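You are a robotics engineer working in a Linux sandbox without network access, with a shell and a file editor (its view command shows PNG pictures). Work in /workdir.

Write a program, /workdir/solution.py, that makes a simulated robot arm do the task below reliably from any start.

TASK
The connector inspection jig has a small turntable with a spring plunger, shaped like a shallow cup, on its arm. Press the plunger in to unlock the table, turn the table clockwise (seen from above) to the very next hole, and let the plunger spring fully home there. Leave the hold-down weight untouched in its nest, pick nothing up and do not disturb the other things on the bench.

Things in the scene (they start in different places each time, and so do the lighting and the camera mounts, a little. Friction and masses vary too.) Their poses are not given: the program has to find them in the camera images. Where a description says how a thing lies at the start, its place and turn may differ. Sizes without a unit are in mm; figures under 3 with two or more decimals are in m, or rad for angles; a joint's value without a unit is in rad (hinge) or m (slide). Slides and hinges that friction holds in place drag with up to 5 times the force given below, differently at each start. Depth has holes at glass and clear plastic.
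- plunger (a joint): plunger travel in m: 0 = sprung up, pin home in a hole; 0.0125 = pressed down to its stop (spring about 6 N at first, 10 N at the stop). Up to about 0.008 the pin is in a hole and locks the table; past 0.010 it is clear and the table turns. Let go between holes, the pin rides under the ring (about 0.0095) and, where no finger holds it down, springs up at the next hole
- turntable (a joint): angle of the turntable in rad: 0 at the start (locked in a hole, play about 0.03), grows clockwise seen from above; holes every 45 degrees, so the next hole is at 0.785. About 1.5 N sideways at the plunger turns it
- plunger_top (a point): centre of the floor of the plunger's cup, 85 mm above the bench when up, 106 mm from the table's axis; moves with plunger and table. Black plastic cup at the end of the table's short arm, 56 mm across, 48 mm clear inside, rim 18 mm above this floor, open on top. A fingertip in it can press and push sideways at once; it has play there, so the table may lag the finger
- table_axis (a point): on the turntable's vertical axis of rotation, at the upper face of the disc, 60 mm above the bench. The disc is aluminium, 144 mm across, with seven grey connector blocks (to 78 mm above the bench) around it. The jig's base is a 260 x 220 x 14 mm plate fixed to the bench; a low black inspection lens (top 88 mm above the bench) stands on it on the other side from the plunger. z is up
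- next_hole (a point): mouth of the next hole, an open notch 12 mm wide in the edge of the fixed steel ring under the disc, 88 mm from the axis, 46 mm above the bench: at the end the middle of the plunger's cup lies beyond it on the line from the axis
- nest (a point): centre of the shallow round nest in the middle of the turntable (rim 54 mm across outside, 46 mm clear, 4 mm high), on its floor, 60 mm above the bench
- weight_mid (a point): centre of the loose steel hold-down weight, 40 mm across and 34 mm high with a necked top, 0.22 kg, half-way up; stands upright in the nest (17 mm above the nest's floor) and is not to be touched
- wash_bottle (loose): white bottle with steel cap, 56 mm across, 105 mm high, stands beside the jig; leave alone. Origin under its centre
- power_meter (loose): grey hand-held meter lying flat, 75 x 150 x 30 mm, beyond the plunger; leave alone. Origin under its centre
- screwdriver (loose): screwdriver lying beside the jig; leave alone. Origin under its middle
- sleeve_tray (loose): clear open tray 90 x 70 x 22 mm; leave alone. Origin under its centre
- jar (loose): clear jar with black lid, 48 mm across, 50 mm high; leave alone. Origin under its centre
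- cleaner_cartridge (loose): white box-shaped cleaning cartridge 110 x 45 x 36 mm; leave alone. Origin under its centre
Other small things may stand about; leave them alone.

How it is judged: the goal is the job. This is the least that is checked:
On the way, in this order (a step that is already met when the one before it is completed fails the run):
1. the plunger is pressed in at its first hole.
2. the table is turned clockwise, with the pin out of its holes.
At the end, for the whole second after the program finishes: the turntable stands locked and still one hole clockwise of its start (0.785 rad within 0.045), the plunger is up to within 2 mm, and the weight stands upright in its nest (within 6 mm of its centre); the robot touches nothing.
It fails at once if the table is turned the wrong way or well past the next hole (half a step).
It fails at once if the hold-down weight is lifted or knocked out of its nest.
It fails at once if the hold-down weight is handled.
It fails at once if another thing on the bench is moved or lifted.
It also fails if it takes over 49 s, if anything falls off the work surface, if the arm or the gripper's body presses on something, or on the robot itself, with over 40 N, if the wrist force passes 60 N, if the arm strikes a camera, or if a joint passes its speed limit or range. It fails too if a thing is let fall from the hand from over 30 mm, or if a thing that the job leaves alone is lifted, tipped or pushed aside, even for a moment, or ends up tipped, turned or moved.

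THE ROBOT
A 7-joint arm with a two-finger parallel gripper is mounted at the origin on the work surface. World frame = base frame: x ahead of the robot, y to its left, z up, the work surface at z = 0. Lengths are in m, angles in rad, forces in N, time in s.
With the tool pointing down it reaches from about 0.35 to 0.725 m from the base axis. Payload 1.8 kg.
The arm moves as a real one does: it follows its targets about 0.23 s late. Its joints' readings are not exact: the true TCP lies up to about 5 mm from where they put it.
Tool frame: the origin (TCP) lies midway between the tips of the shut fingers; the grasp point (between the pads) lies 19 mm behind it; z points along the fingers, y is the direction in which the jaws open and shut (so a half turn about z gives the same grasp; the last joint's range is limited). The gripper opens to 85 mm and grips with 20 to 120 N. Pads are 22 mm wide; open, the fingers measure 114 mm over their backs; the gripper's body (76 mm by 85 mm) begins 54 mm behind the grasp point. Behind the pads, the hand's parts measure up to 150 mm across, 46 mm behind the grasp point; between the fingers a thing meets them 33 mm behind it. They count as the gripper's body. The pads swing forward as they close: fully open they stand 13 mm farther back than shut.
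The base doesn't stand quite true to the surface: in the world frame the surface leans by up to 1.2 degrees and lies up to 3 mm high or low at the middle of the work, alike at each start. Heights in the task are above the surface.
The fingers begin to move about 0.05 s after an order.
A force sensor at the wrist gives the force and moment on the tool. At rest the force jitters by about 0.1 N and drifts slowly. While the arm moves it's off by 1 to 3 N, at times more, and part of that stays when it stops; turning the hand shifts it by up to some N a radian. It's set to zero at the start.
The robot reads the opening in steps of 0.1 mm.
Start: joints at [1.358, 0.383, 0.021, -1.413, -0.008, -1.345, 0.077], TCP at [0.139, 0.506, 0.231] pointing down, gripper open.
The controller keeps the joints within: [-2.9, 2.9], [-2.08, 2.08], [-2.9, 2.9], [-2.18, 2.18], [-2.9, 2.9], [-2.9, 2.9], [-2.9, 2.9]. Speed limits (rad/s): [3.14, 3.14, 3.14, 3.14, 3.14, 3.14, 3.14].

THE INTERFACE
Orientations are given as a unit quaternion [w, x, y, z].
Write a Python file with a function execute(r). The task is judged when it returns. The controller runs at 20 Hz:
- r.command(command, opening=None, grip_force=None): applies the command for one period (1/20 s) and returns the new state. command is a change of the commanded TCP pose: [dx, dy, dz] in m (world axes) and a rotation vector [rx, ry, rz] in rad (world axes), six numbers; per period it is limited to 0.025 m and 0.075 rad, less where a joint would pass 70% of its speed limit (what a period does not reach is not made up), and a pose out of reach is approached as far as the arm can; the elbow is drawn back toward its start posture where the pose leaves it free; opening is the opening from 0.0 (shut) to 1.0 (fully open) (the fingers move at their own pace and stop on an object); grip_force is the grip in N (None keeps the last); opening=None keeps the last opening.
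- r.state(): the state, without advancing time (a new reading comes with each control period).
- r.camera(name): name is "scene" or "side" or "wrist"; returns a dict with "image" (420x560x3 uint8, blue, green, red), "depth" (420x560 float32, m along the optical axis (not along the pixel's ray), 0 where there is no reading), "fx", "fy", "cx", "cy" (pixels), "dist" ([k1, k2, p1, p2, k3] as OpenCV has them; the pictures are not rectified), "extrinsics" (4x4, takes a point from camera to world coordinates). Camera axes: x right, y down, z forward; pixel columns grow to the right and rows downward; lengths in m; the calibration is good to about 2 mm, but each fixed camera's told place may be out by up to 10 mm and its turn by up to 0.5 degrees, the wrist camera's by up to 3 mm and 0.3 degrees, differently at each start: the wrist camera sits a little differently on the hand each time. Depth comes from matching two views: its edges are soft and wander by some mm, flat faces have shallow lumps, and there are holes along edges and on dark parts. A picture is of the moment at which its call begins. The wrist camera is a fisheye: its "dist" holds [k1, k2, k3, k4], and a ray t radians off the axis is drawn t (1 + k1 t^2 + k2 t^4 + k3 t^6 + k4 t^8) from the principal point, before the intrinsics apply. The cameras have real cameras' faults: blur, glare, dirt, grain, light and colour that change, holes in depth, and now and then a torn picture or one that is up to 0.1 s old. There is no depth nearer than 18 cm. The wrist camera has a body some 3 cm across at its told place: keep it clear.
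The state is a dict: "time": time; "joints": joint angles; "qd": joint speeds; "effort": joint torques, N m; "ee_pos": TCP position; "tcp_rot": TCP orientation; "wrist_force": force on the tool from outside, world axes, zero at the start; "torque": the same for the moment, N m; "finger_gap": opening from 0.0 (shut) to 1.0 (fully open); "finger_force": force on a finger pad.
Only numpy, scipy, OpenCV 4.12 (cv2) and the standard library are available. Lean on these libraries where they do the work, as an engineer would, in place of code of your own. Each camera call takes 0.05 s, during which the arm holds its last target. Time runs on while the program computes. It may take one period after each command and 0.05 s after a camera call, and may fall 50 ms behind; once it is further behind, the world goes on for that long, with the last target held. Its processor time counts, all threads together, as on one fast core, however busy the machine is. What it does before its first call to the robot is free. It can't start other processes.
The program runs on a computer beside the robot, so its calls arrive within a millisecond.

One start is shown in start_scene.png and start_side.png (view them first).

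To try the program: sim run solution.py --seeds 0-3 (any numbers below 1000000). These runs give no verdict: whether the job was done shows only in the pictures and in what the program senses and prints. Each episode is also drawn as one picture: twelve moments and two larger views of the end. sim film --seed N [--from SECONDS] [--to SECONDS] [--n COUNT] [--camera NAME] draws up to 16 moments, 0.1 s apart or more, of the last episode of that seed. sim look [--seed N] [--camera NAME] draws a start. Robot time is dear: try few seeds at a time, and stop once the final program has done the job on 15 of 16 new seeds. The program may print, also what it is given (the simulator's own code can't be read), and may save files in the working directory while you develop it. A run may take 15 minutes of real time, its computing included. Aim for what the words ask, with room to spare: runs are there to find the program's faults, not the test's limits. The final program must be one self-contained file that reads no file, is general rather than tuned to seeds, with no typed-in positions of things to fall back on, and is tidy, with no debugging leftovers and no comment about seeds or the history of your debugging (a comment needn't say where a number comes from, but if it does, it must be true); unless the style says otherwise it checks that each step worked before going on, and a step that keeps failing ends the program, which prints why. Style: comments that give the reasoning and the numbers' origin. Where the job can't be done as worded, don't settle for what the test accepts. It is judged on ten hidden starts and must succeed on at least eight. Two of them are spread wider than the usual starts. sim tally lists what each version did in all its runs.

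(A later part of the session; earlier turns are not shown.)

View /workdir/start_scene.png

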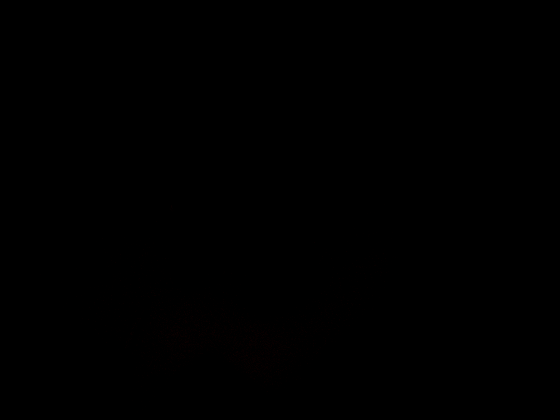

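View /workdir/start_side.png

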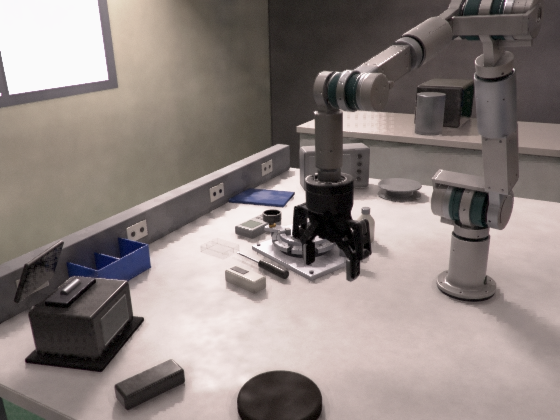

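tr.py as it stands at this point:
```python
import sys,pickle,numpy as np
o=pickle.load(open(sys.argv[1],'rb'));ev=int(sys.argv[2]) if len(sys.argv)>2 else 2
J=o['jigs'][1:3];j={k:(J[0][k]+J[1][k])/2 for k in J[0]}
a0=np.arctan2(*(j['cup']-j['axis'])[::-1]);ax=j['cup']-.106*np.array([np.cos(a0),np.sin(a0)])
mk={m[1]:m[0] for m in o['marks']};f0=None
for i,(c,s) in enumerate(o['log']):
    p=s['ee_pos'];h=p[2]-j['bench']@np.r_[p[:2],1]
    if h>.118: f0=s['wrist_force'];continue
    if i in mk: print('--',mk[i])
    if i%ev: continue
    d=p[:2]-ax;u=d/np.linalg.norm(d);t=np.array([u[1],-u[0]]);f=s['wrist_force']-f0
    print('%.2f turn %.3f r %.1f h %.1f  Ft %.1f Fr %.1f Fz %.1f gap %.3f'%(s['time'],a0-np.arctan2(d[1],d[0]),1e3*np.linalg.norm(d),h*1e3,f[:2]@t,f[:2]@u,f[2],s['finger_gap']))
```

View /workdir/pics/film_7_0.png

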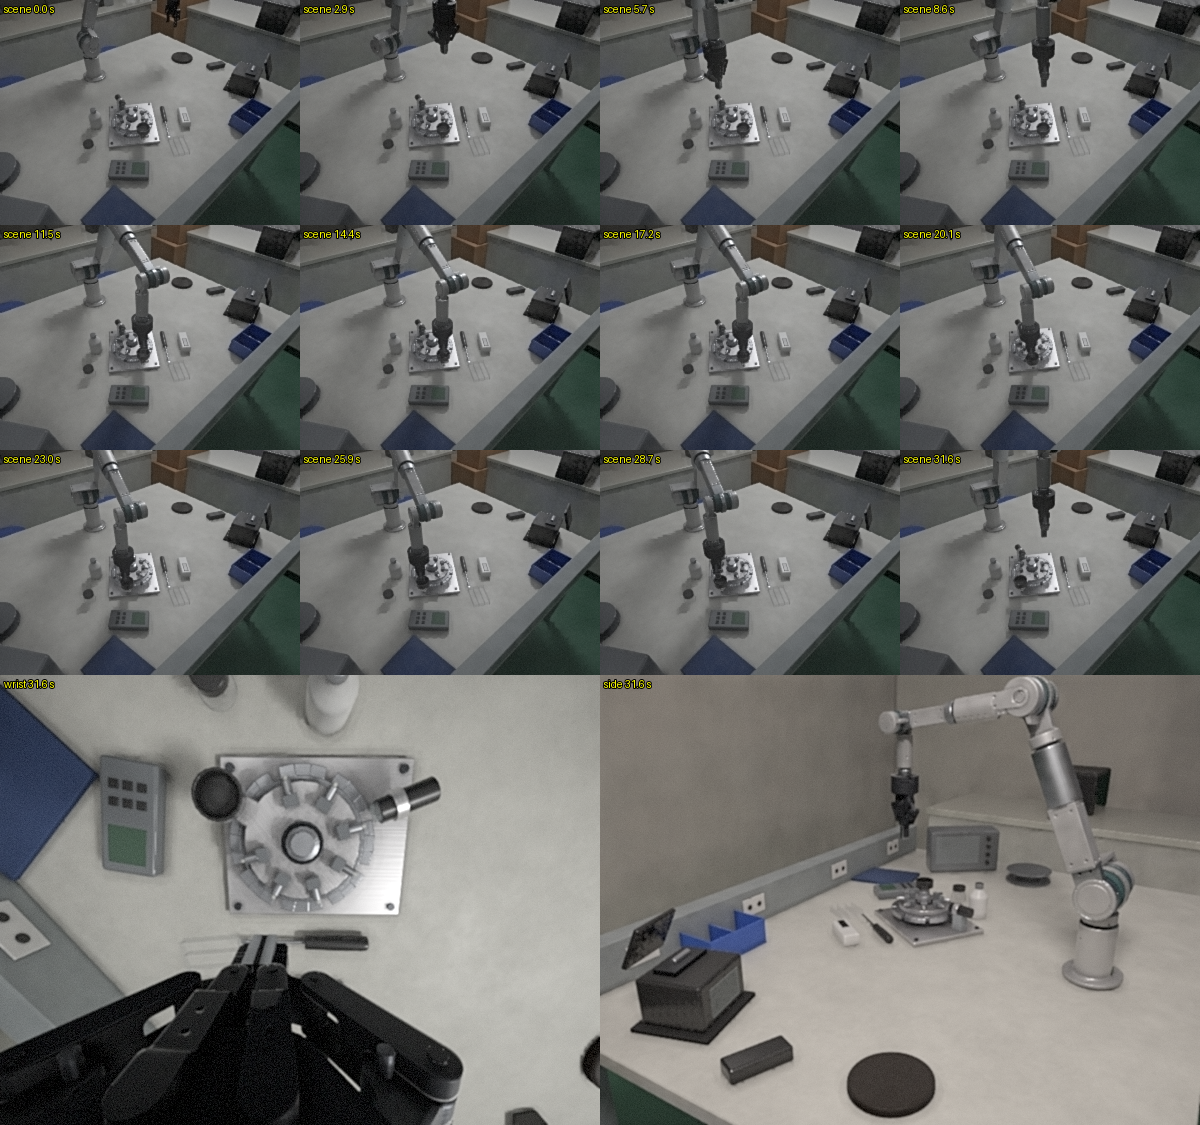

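```bash
cd /workdir; cat > tr.py <<'E'
import sys,pickle,numpy as np
from scipy.spatial.transform import Rotation as R
o=pickle.load(open(sys.argv[1],'rb'));ev=int(sys.argv[2]) if len(sys.argv)>2 else 2
t0=float(sys.argv[3]) if len(sys.argv)>3 else 0
J=o['jigs'][1:3];j={k:(J[0][k]+J[1][k])/2 for k in J[0]}
a0=np.arctan2(*(j['cup']-j['axis'])[::-1]);ax=j['cup']-.106*np.array([np.cos(a0),np.sin(a0)])
mk={m[1]:m[0] for m in o['marks']};f0=None
C=np.cumsum([c[:3] for c,s in o['log']],0)+[.139,.506,.231]
def pol(p):
    d=p[:2]-ax; return a0-np.arctan2(d[1],d[0]),1e3*np.linalg.norm(d),1e3*(p[2]-j['bench']@np.r_[p[:2],1])
for i,(c,s) in enumerate(o['log']):
    p=s['ee_pos'];a=pol(p)
    if a[2]>118: f0=s['wrist_force'];continue
    if i in mk: print('--',mk[i])
    if i%ev or s['time']<t0: continue
    d=p[:2]-ax;u=d/np.linalg.norm(d);t=np.array([u[1],-u[0]]);f=s['wrist_force']-f0
    z=R.from_quat(s['tcp_rot'],scalar_first=True).apply([0,0,1])
    print('%.2f act %.3f %.1f %.1f'%(s['time'],*a),' cmd %.3f %.1f %.1f '%pol(C[i]),'Ft %.1f Fr %.1f Fz %.1f'%(f[:2]@t,f[:2]@u,f[2]),' tilt t %.3f r %.3f'%(z[:2]@t,z[:2]@u))
E
python3 tr.py data/r_1454729237516.pkl 6;  python3 tr.py data/r_1454486606971.pkl 6
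```

```text
10.20 act 0.013 105.8 116.1  cmd 0.018 105.7 113.5  Ft 0.0 Fr -0.2 Fz -0.4  tilt t -0.001 r -0.001
-- descend
10.50 act 0.015 105.5 113.1  cmd 0.018 105.7 111.5  Ft -0.0 Fr -0.1 Fz 0.1  tilt t -0.001 r -0.003
10.80 act 0.015 105.5 109.4  cmd 0.018 105.7 105.5  Ft 0.3 Fr -0.3 Fz 0.0  tilt t -0.001 r -0.003
11.10 act 0.015 105.8 105.2  cmd 0.018 105.7 99.5  Ft 0.4 Fr -0.2 Fz -0.4  tilt t -0.002 r -0.000
11.40 act 0.015 105.7 98.6  cmd 0.018 105.7 93.5  Ft 0.3 Fr -0.3 Fz -0.2  tilt t -0.002 r -0.001
11.70 act 0.015 105.6 92.3  cmd 0.018 105.7 88.2  Ft 0.3 Fr -0.2 Fz -0.1  tilt t -0.001 r -0.002
12.00 act 0.015 105.6 88.3  cmd 0.018 105.7 86.4  Ft 0.2 Fr 0.2 Fz -0.3  tilt t -0.001 r -0.002
12.30 act 0.015 105.6 86.2  cmd 0.018 105.7 84.6  Ft -0.1 Fr -0.3 Fz -0.3  tilt t -0.001 r -0.002
12.60 act 0.015 105.6 84.4  cmd 0.018 105.7 82.8  Ft -0.2 Fr 0.1 Fz -0.0  tilt t -0.001 r -0.002
12.90 act 0.015 105.6 82.8  cmd 0.018 105.7 81.0  Ft -0.2 Fr -0.2 Fz 0.8  tilt t -0.001 r -0.002
13.20 act 0.015 105.6 82.2  cmd 0.018 105.7 79.2  Ft -0.4 Fr -0.2 Fz 5.4  tilt t -0.001 r -0.002
13.50 act 0.015 105.6 80.8  cmd 0.018 105.7 77.4  Ft -0.4 Fr -0.6 Fz 5.7  tilt t -0.001 r -0.002
13.80 act 0.015 105.6 79.2  cmd 0.018 105.7 75.6  Ft -0.2 Fr -0.5 Fz 6.3  tilt t -0.001 r -0.002
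14.10 act 0.015 105.7 77.6  cmd 0.018 105.7 73.8  Ft -0.6 Fr -0.9 Fz 7.0  tilt t -0.001 r -0.002
14.40 act 0.014 105.7 76.1  cmd 0.018 105.7 72.6  Ft -0.4 Fr -0.7 Fz 7.2  tilt t -0.001 r -0.002
14.70 act 0.014 105.7 75.1  cmd 0.018 105.7 71.7  Ft -0.4 Fr -0.9 Fz 7.5  tilt t -0.001 r -0.001
15.00 act 0.014 105.7 74.3  cmd 0.018 105.7 70.8  Ft -0.4 Fr -1.1 Fz 7.7  tilt t -0.001 r -0.001
15.30 act 0.014 105.7 73.4  cmd 0.018 105.7 69.9  Ft -0.3 Fr -1.1 Fz 8.1  tilt t -0.001 r -0.001
15.60 act 0.014 105.7 72.6  cmd 0.018 105.7 69.0  Ft -0.1 Fr -1.1 Fz 8.4  tilt t -0.001 r -0.001
15.90 act 0.014 105.7 71.8  cmd 0.018 105.7 68.1  Ft -0.6 Fr -1.2 Fz 8.4  tilt t -0.001 r -0.001
16.20 act 0.014 105.7 71.0  cmd 0.018 105.7 67.2  Ft -0.6 Fr -1.3 Fz 8.7  tilt t -0.001 r -0.001
16.50 act 0.014 105.8 70.2  cmd 0.018 105.7 66.3  Ft -0.7 Fr -1.4 Fz 9.0  tilt t -0.001 r -0.001
16.80 act 0.014 105.8 70.0  cmd 0.018 105.7 65.4  Ft -0.9 Fr -2.4 Fz 12.0  tilt t -0.001 r -0.001
17.10 act 0.014 105.8 70.0  cmd 0.018 105.7 64.5  Ft -1.1 Fr -3.4 Fz 14.8  tilt t -0.001 r -0.000
17.40 act 0.014 105.9 69.9  cmd 0.018 105.7 64.1  Ft -1.0 Fr -4.6 Fz 17.4  tilt t -0.001 r -0.000
17.70 act 0.014 105.9 69.9  cmd 0.018 105.7 64.1  Ft -1.1 Fr -4.8 Fz 18.4  tilt t -0.000 r -0.000
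-- turn
18.00 act 0.014 105.9 69.9  cmd 0.026 105.7 64.1  Ft -1.3 Fr -5.1 Fz 19.2  tilt t -0.001 r -0.000
18.30 act 0.014 105.9 69.9  cmd 0.068 105.8 64.1  Ft -2.1 Fr -5.0 Fz 20.9  tilt t -0.005 r -0.000
18.60 act 0.037 105.9 69.8  cmd 0.137 106.0 64.1  Ft -3.3 Fr -6.0 Fz 23.7  tilt t -0.010 r -0.001
18.90 act 0.104 106.0 69.7  cmd 0.225 106.1 64.1  Ft -3.4 Fr -5.6 Fz 25.6  tilt t -0.011 r -0.001
19.20 act 0.185 106.2 69.7  cmd 0.322 106.3 64.1  Ft -3.5 Fr -5.5 Fz 25.5  tilt t -0.012 r -0.000
19.50 act 0.274 106.3 69.7  cmd 0.422 106.5 64.1  Ft -3.6 Fr -4.6 Fz 24.9  tilt t -0.013 r 0.000
19.80 act 0.361 106.3 69.7  cmd 0.515 106.7 64.1  Ft -3.5 Fr -3.9 Fz 24.4  tilt t -0.014 r 0.001
20.10 act 0.446 106.3 69.6  cmd 0.594 106.8 64.1  Ft -3.4 Fr -3.1 Fz 23.4  tilt t -0.015 r 0.001
20.40 act 0.518 106.3 69.6  cmd 0.650 106.9 64.1  Ft -3.1 Fr -3.0 Fz 22.9  tilt t -0.015 r 0.001
20.70 act 0.566 106.3 69.6  cmd 0.675 106.9 64.1  Ft -3.5 Fr -2.8 Fz 22.1  tilt t -0.015 r 0.001
21.00 act 0.582 106.3 69.6  cmd 0.675 106.9 64.1  Ft -3.2 Fr -3.0 Fz 22.3  tilt t -0.016 r 0.001
-- ease
21.30 act 0.585 106.3 69.6  cmd 0.675 106.9 66.4  Ft -3.4 Fr -3.1 Fz 21.7  tilt t -0.016 r 0.001
21.60 act 0.604 106.2 69.8  cmd 0.675 106.9 73.1  Ft -3.2 Fr -0.0 Fz 10.3  tilt t -0.012 r 0.001
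21.90 act 0.633 106.2 71.2  cmd 0.675 106.9 73.1  Ft -2.8 Fr 1.3 Fz 8.6  tilt t -0.006 r -0.001
-- creep
22.20 act 0.636 106.2 71.4  cmd 0.681 106.9 73.1  Ft -2.8 Fr 1.4 Fz 8.5  tilt t -0.006 r -0.001
22.50 act 0.638 106.3 72.0  cmd 0.698 107.0 73.1  Ft -2.8 Fr 0.6 Fz 8.3  tilt t -0.007 r -0.001
22.80 act 0.643 106.3 72.4  cmd 0.715 107.0 73.1  Ft -3.1 Fr 0.4 Fz 7.0  tilt t -0.009 r -0.002
23.10 act 0.661 106.3 72.4  cmd 0.731 107.0 73.1  Ft -2.7 Fr 0.6 Fz 7.2  tilt t -0.008 r -0.002
23.40 act 0.678 106.3 72.4  cmd 0.748 107.0 73.1  Ft -2.8 Fr 0.7 Fz 7.1  tilt t -0.008 r -0.002
23.70 act 0.696 106.3 72.4  cmd 0.765 107.1 73.1  Ft -2.5 Fr 0.7 Fz 7.2  tilt t -0.008 r -0.002
24.00 act 0.714 106.4 72.4  cmd 0.782 107.1 73.1  Ft -2.6 Fr 0.8 Fz 6.6  tilt t -0.007 r -0.002
24.30 act 0.732 106.4 72.4  cmd 0.799 107.1 73.1  Ft -2.9 Fr 1.2 Fz 6.6  tilt t -0.007 r -0.002
24.60 act 0.751 106.5 72.6  cmd 0.816 107.1 73.1  Ft -2.7 Fr 0.4 Fz 7.8  tilt t -0.007 r -0.002
24.90 act 0.766 106.5 72.9  cmd 0.832 107.2 73.1  Ft -2.5 Fr 0.2 Fz 8.1  tilt t -0.007 r -0.001
25.20 act 0.784 106.5 72.9  cmd 0.849 107.2 73.1  Ft -2.6 Fr 0.4 Fz 8.0  tilt t -0.007 r -0.001
25.50 act 0.801 106.5 72.9  cmd 0.866 107.2 73.1  Ft -2.8 Fr 0.4 Fz 8.0  tilt t -0.007 r -0.001
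25.80 act 0.819 106.6 72.9  cmd 0.883 107.2 73.1  Ft -2.4 Fr 0.4 Fz 8.3  tilt t -0.007 r -0.001
26.10 act 0.836 106.6 72.9  cmd 0.899 107.3 73.1  Ft -2.6 Fr 0.5 Fz 8.6  tilt t -0.007 r -0.001
26.40 act 0.850 106.6 72.8  cmd 0.916 107.3 73.1  Ft -3.0 Fr 1.1 Fz 7.2  tilt t -0.007 r -0.001
26.70 act 0.869 106.6 72.4  cmd 0.933 107.3 73.1  Ft -3.0 Fr 1.1 Fz 5.8  tilt t -0.007 r -0.001
27.00 act 0.890 106.7 72.4  cmd 0.950 107.3 73.1  Ft -2.7 Fr 1.0 Fz 6.2  tilt t -0.006 r -0.001
-- stop
27.30 act 0.907 106.7 72.4  cmd 0.964 107.4 73.1  Ft -3.2 Fr 1.2 Fz 5.7  tilt t -0.006 r -0.001
27.60 act 0.917 106.7 72.4  cmd 0.964 107.4 73.1  Ft -3.1 Fr 1.1 Fz 6.0  tilt t -0.005 r -0.001
27.90 act 0.917 106.7 72.4  cmd 0.963 107.4 74.9  Ft -3.0 Fr 1.1 Fz 5.6  tilt t -0.005 r -0.001
28.20 act 0.971 105.9 75.0  cmd 0.958 107.3 87.0  Ft -0.3 Fr 0.2 Fz -1.0  tilt t 0.005 r -0.006
28.50 act 0.969 106.4 90.8  cmd 0.952 107.3 104.1  Ft 0.5 Fr 0.0 Fz -0.3  tilt t 0.004 r -0.004
28.80 act 0.961 107.9 108.4  cmd 0.946 107.3 118.6  Ft 0.3 Fr 0.1 Fz -0.1  tilt t 0.002 r -0.001
11.41 act 0.004 106.6 115.9  cmd 0.003 106.0 113.9  Ft 0.1 Fr 0.1 Fz -0.2  tilt t 0.000 r 0.001
-- descend
11.71 act 0.002 106.2 113.2  cmd 0.003 106.0 110.9  Ft 0.1 Fr -0.2 Fz -0.0  tilt t -0.001 r -0.001
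12.01 act 0.002 106.2 109.5  cmd 0.003 106.0 104.9  Ft 0.4 Fr -0.2 Fz 0.1  tilt t -0.000 r -0.000
12.31 act 0.002 106.3 104.2  cmd 0.003 106.0 98.9  Ft -0.0 Fr 0.0 Fz 0.3  tilt t -0.000 r 0.000
12.61 act 0.002 106.2 97.7  cmd 0.003 106.0 92.9  Ft -0.3 Fr 0.1 Fz 0.5  tilt t -0.000 r -0.000
12.91 act 0.001 106.2 91.6  cmd 0.003 106.0 88.3  Ft 0.1 Fr 0.1 Fz 0.0  tilt t -0.001 r -0.001
13.21 act 0.001 106.2 88.3  cmd 0.003 106.0 86.5  Ft -0.1 Fr -0.2 Fz 0.5  tilt t -0.001 r -0.001
13.51 act 0.001 106.2 86.3  cmd 0.003 106.0 84.7  Ft -0.2 Fr 0.1 Fz 0.6  tilt t -0.001 r -0.001
13.81 act 0.002 106.2 85.5  cmd 0.003 106.0 82.9  Ft -0.5 Fr 0.1 Fz 4.6  tilt t -0.000 r -0.001
14.11 act 0.002 106.2 84.5  cmd 0.003 106.0 81.1  Ft -0.6 Fr 0.1 Fz 5.8  tilt t 0.000 r -0.001
14.41 act 0.002 106.2 82.9  cmd 0.003 106.0 79.3  Ft -1.0 Fr 0.1 Fz 6.1  tilt t 0.000 r -0.001
14.71 act 0.002 106.3 81.3  cmd 0.003 106.0 77.5  Ft -0.9 Fr 0.2 Fz 6.7  tilt t 0.000 r -0.001
15.01 act 0.002 106.3 79.7  cmd 0.003 106.0 75.7  Ft -0.8 Fr -0.2 Fz 7.3  tilt t 0.000 r -0.001
15.31 act 0.002 106.3 78.0  cmd 0.003 106.0 73.9  Ft -1.1 Fr -0.1 Fz 7.5  tilt t 0.001 r -0.000
15.61 act 0.002 106.4 76.6  cmd 0.003 106.0 72.8  Ft -1.1 Fr -0.3 Fz 8.0  tilt t 0.001 r -0.000
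15.91 act 0.002 106.4 75.7  cmd 0.003 106.0 71.9  Ft -1.5 Fr -0.3 Fz 8.2  tilt t 0.001 r -0.000
16.21 act 0.002 106.4 74.8  cmd 0.003 106.0 71.0  Ft -1.4 Fr -0.8 Fz 8.6  tilt t 0.001 r -0.000
16.51 act 0.002 106.4 74.0  cmd 0.003 106.0 70.1  Ft -1.5 Fr -0.8 Fz 8.9  tilt t 0.001 r -0.000
16.81 act 0.002 106.4 73.2  cmd 0.003 106.0 69.2  Ft -1.7 Fr -0.7 Fz 9.4  tilt t 0.001 r -0.000
17.11 act 0.002 106.4 72.9  cmd 0.003 106.0 68.3  Ft -2.2 Fr -1.3 Fz 11.7  tilt t 0.001 r -0.000
17.41 act 0.003 106.5 72.8  cmd 0.003 106.0 67.4  Ft -3.1 Fr -2.0 Fz 14.4  tilt t 0.001 r 0.000
17.71 act 0.003 106.5 72.8  cmd 0.003 106.0 66.8  Ft -3.8 Fr -2.7 Fz 17.2  tilt t 0.002 r 0.000
18.01 act 0.003 106.5 72.8  cmd 0.003 106.0 66.8  Ft -4.2 Fr -2.9 Fz 18.7  tilt t 0.002 r 0.000
-- turn
18.31 act 0.003 106.5 72.8  cmd 0.008 106.0 66.8  Ft -4.3 Fr -3.3 Fz 19.4  tilt t 0.002 r 0.000
18.61 act 0.003 106.5 72.7  cmd 0.045 106.0 66.8  Ft -5.4 Fr -3.2 Fz 22.1  tilt t -0.000 r 0.001
18.91 act 0.031 106.5 72.7  cmd 0.110 106.0 66.8  Ft -6.0 Fr -4.2 Fz 23.4  tilt t -0.004 r 0.002
19.21 act 0.094 106.6 72.7  cmd 0.195 106.0 66.8  Ft -6.4 Fr -4.5 Fz 23.6  tilt t -0.005 r 0.002
19.51 act 0.174 106.6 72.6  cmd 0.292 106.1 66.8  Ft -6.3 Fr -4.6 Fz 23.6  tilt t -0.007 r 0.003
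19.81 act 0.262 106.7 72.6  cmd 0.392 106.1 66.8  Ft -5.8 Fr -5.1 Fz 23.4  tilt t -0.009 r 0.003
20.11 act 0.350 106.7 72.6  cmd 0.487 106.2 66.8  Ft -6.5 Fr -5.1 Fz 23.1  tilt t -0.012 r 0.004
20.41 act 0.431 106.7 72.6  cmd 0.569 106.2 66.8  Ft -6.3 Fr -4.9 Fz 22.9  tilt t -0.014 r 0.004
20.71 act 0.499 106.7 72.6  cmd 0.630 106.2 66.8  Ft -5.8 Fr -4.7 Fz 23.2  tilt t -0.016 r 0.004
21.01 act 0.547 106.7 72.6  cmd 0.661 106.2 66.8  Ft -6.0 Fr -4.3 Fz 22.6  tilt t -0.017 r 0.004
21.31 act 0.567 106.6 72.6  cmd 0.663 106.2 66.8  Ft -5.7 Fr -4.3 Fz 22.5  tilt t -0.017 r 0.004
-- ease
21.61 act 0.568 106.6 72.6  cmd 0.663 106.2 68.0  Ft -5.8 Fr -4.5 Fz 22.8  tilt t -0.017 r 0.004
21.91 act 0.568 106.5 72.7  cmd 0.663 106.2 75.5  Ft -4.6 Fr -0.7 Fz 13.7  tilt t -0.018 r 0.002
22.21 act 0.568 106.4 73.2  cmd 0.663 106.2 75.8  Ft -4.1 Fr 0.2 Fz 9.1  tilt t -0.019 r 0.000
-- creep
22.51 act 0.568 106.4 73.4  cmd 0.666 106.2 75.8  Ft -4.2 Fr 0.1 Fz 9.1  tilt t -0.019 r -0.000
22.81 act 0.569 106.4 73.4  cmd 0.683 106.2 75.8  Ft -4.5 Fr 0.3 Fz 9.2  tilt t -0.021 r 0.000
23.11 act 0.571 106.4 73.4  cmd 0.700 106.2 75.8  Ft -5.2 Fr 0.2 Fz 9.2  tilt t -0.023 r 0.000
23.41 act 0.586 106.3 73.5  cmd 0.717 106.2 75.8  Ft -5.0 Fr 0.2 Fz 9.3  tilt t -0.024 r 0.000
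23.71 act 0.603 106.2 73.6  cmd 0.733 106.2 75.8  Ft -5.1 Fr 0.4 Fz 9.1  tilt t -0.024 r 0.000
24.01 act 0.620 106.1 73.6  cmd 0.750 106.2 75.8  Ft -5.2 Fr 0.2 Fz 9.1  tilt t -0.024 r 0.000
24.31 act 0.637 106.0 73.7  cmd 0.767 106.2 75.8  Ft -5.0 Fr 0.1 Fz 9.1  tilt t -0.024 r 0.000
24.61 act 0.654 105.9 73.7  cmd 0.784 106.2 75.8  Ft -5.1 Fr 0.4 Fz 9.1  tilt t -0.023 r 0.000
24.91 act 0.671 105.8 73.8  cmd 0.801 106.2 75.8  Ft -4.9 Fr 0.5 Fz 9.0  tilt t -0.023 r -0.000
25.21 act 0.688 105.7 73.8  cmd 0.818 106.3 75.8  Ft -5.1 Fr 0.6 Fz 9.3  tilt t -0.023 r -0.000
25.51 act 0.705 105.7 73.8  cmd 0.835 106.3 75.8  Ft -5.2 Fr 0.7 Fz 8.9  tilt t -0.023 r -0.001
25.81 act 0.722 105.6 73.8  cmd 0.852 106.3 75.8  Ft -5.3 Fr 0.4 Fz 9.1  tilt t -0.023 r -0.001
26.11 act 0.739 105.5 73.8  cmd 0.869 106.3 75.8  Ft -4.9 Fr 0.3 Fz 8.9  tilt t -0.023 r -0.001
26.41 act 0.756 105.4 73.8  cmd 0.886 106.3 75.8  Ft -4.9 Fr -0.2 Fz 8.8  tilt t -0.023 r -0.002
26.71 act 0.772 105.4 73.8  cmd 0.903 106.3 75.8  Ft -4.9 Fr -0.7 Fz 9.1  tilt t -0.024 r -0.002
27.01 act 0.788 105.3 73.8  cmd 0.920 106.3 75.8  Ft -5.1 Fr -0.8 Fz 8.9  tilt t -0.024 r -0.003
27.31 act 0.804 105.2 73.9  cmd 0.937 106.3 75.8  Ft -4.8 Fr -0.8 Fz 8.7  tilt t -0.024 r -0.004
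27.61 act 0.821 105.2 74.3  cmd 0.954 106.3 75.8  Ft -5.0 Fr -0.9 Fz 8.8  tilt t -0.024 r -0.004
-- stop
27.91 act 0.833 105.1 74.3  cmd 0.954 106.3 75.8  Ft -5.1 Fr -0.8 Fz 8.8  tilt t -0.023 r -0.004
28.21 act 0.834 105.1 74.3  cmd 0.953 106.3 76.7  Ft -5.1 Fr -0.6 Fz 8.9  tilt t -0.024 r -0.004
28.51 act 0.837 105.0 76.4  cmd 0.949 106.3 87.4  Ft -4.7 Fr 1.1 Fz 8.4  tilt t -0.023 r -0.003
28.81 act 0.885 103.6 87.0  cmd 0.942 106.3 104.2  Ft -3.5 Fr 2.3 Fz -4.1  tilt t -0.013 r -0.009
29.11 act 1.017 108.3 109.4  cmd 0.936 106.3 118.9  Ft 1.6 Fr 1.4 Fz 0.2  tilt t 0.022 r 0.005
```

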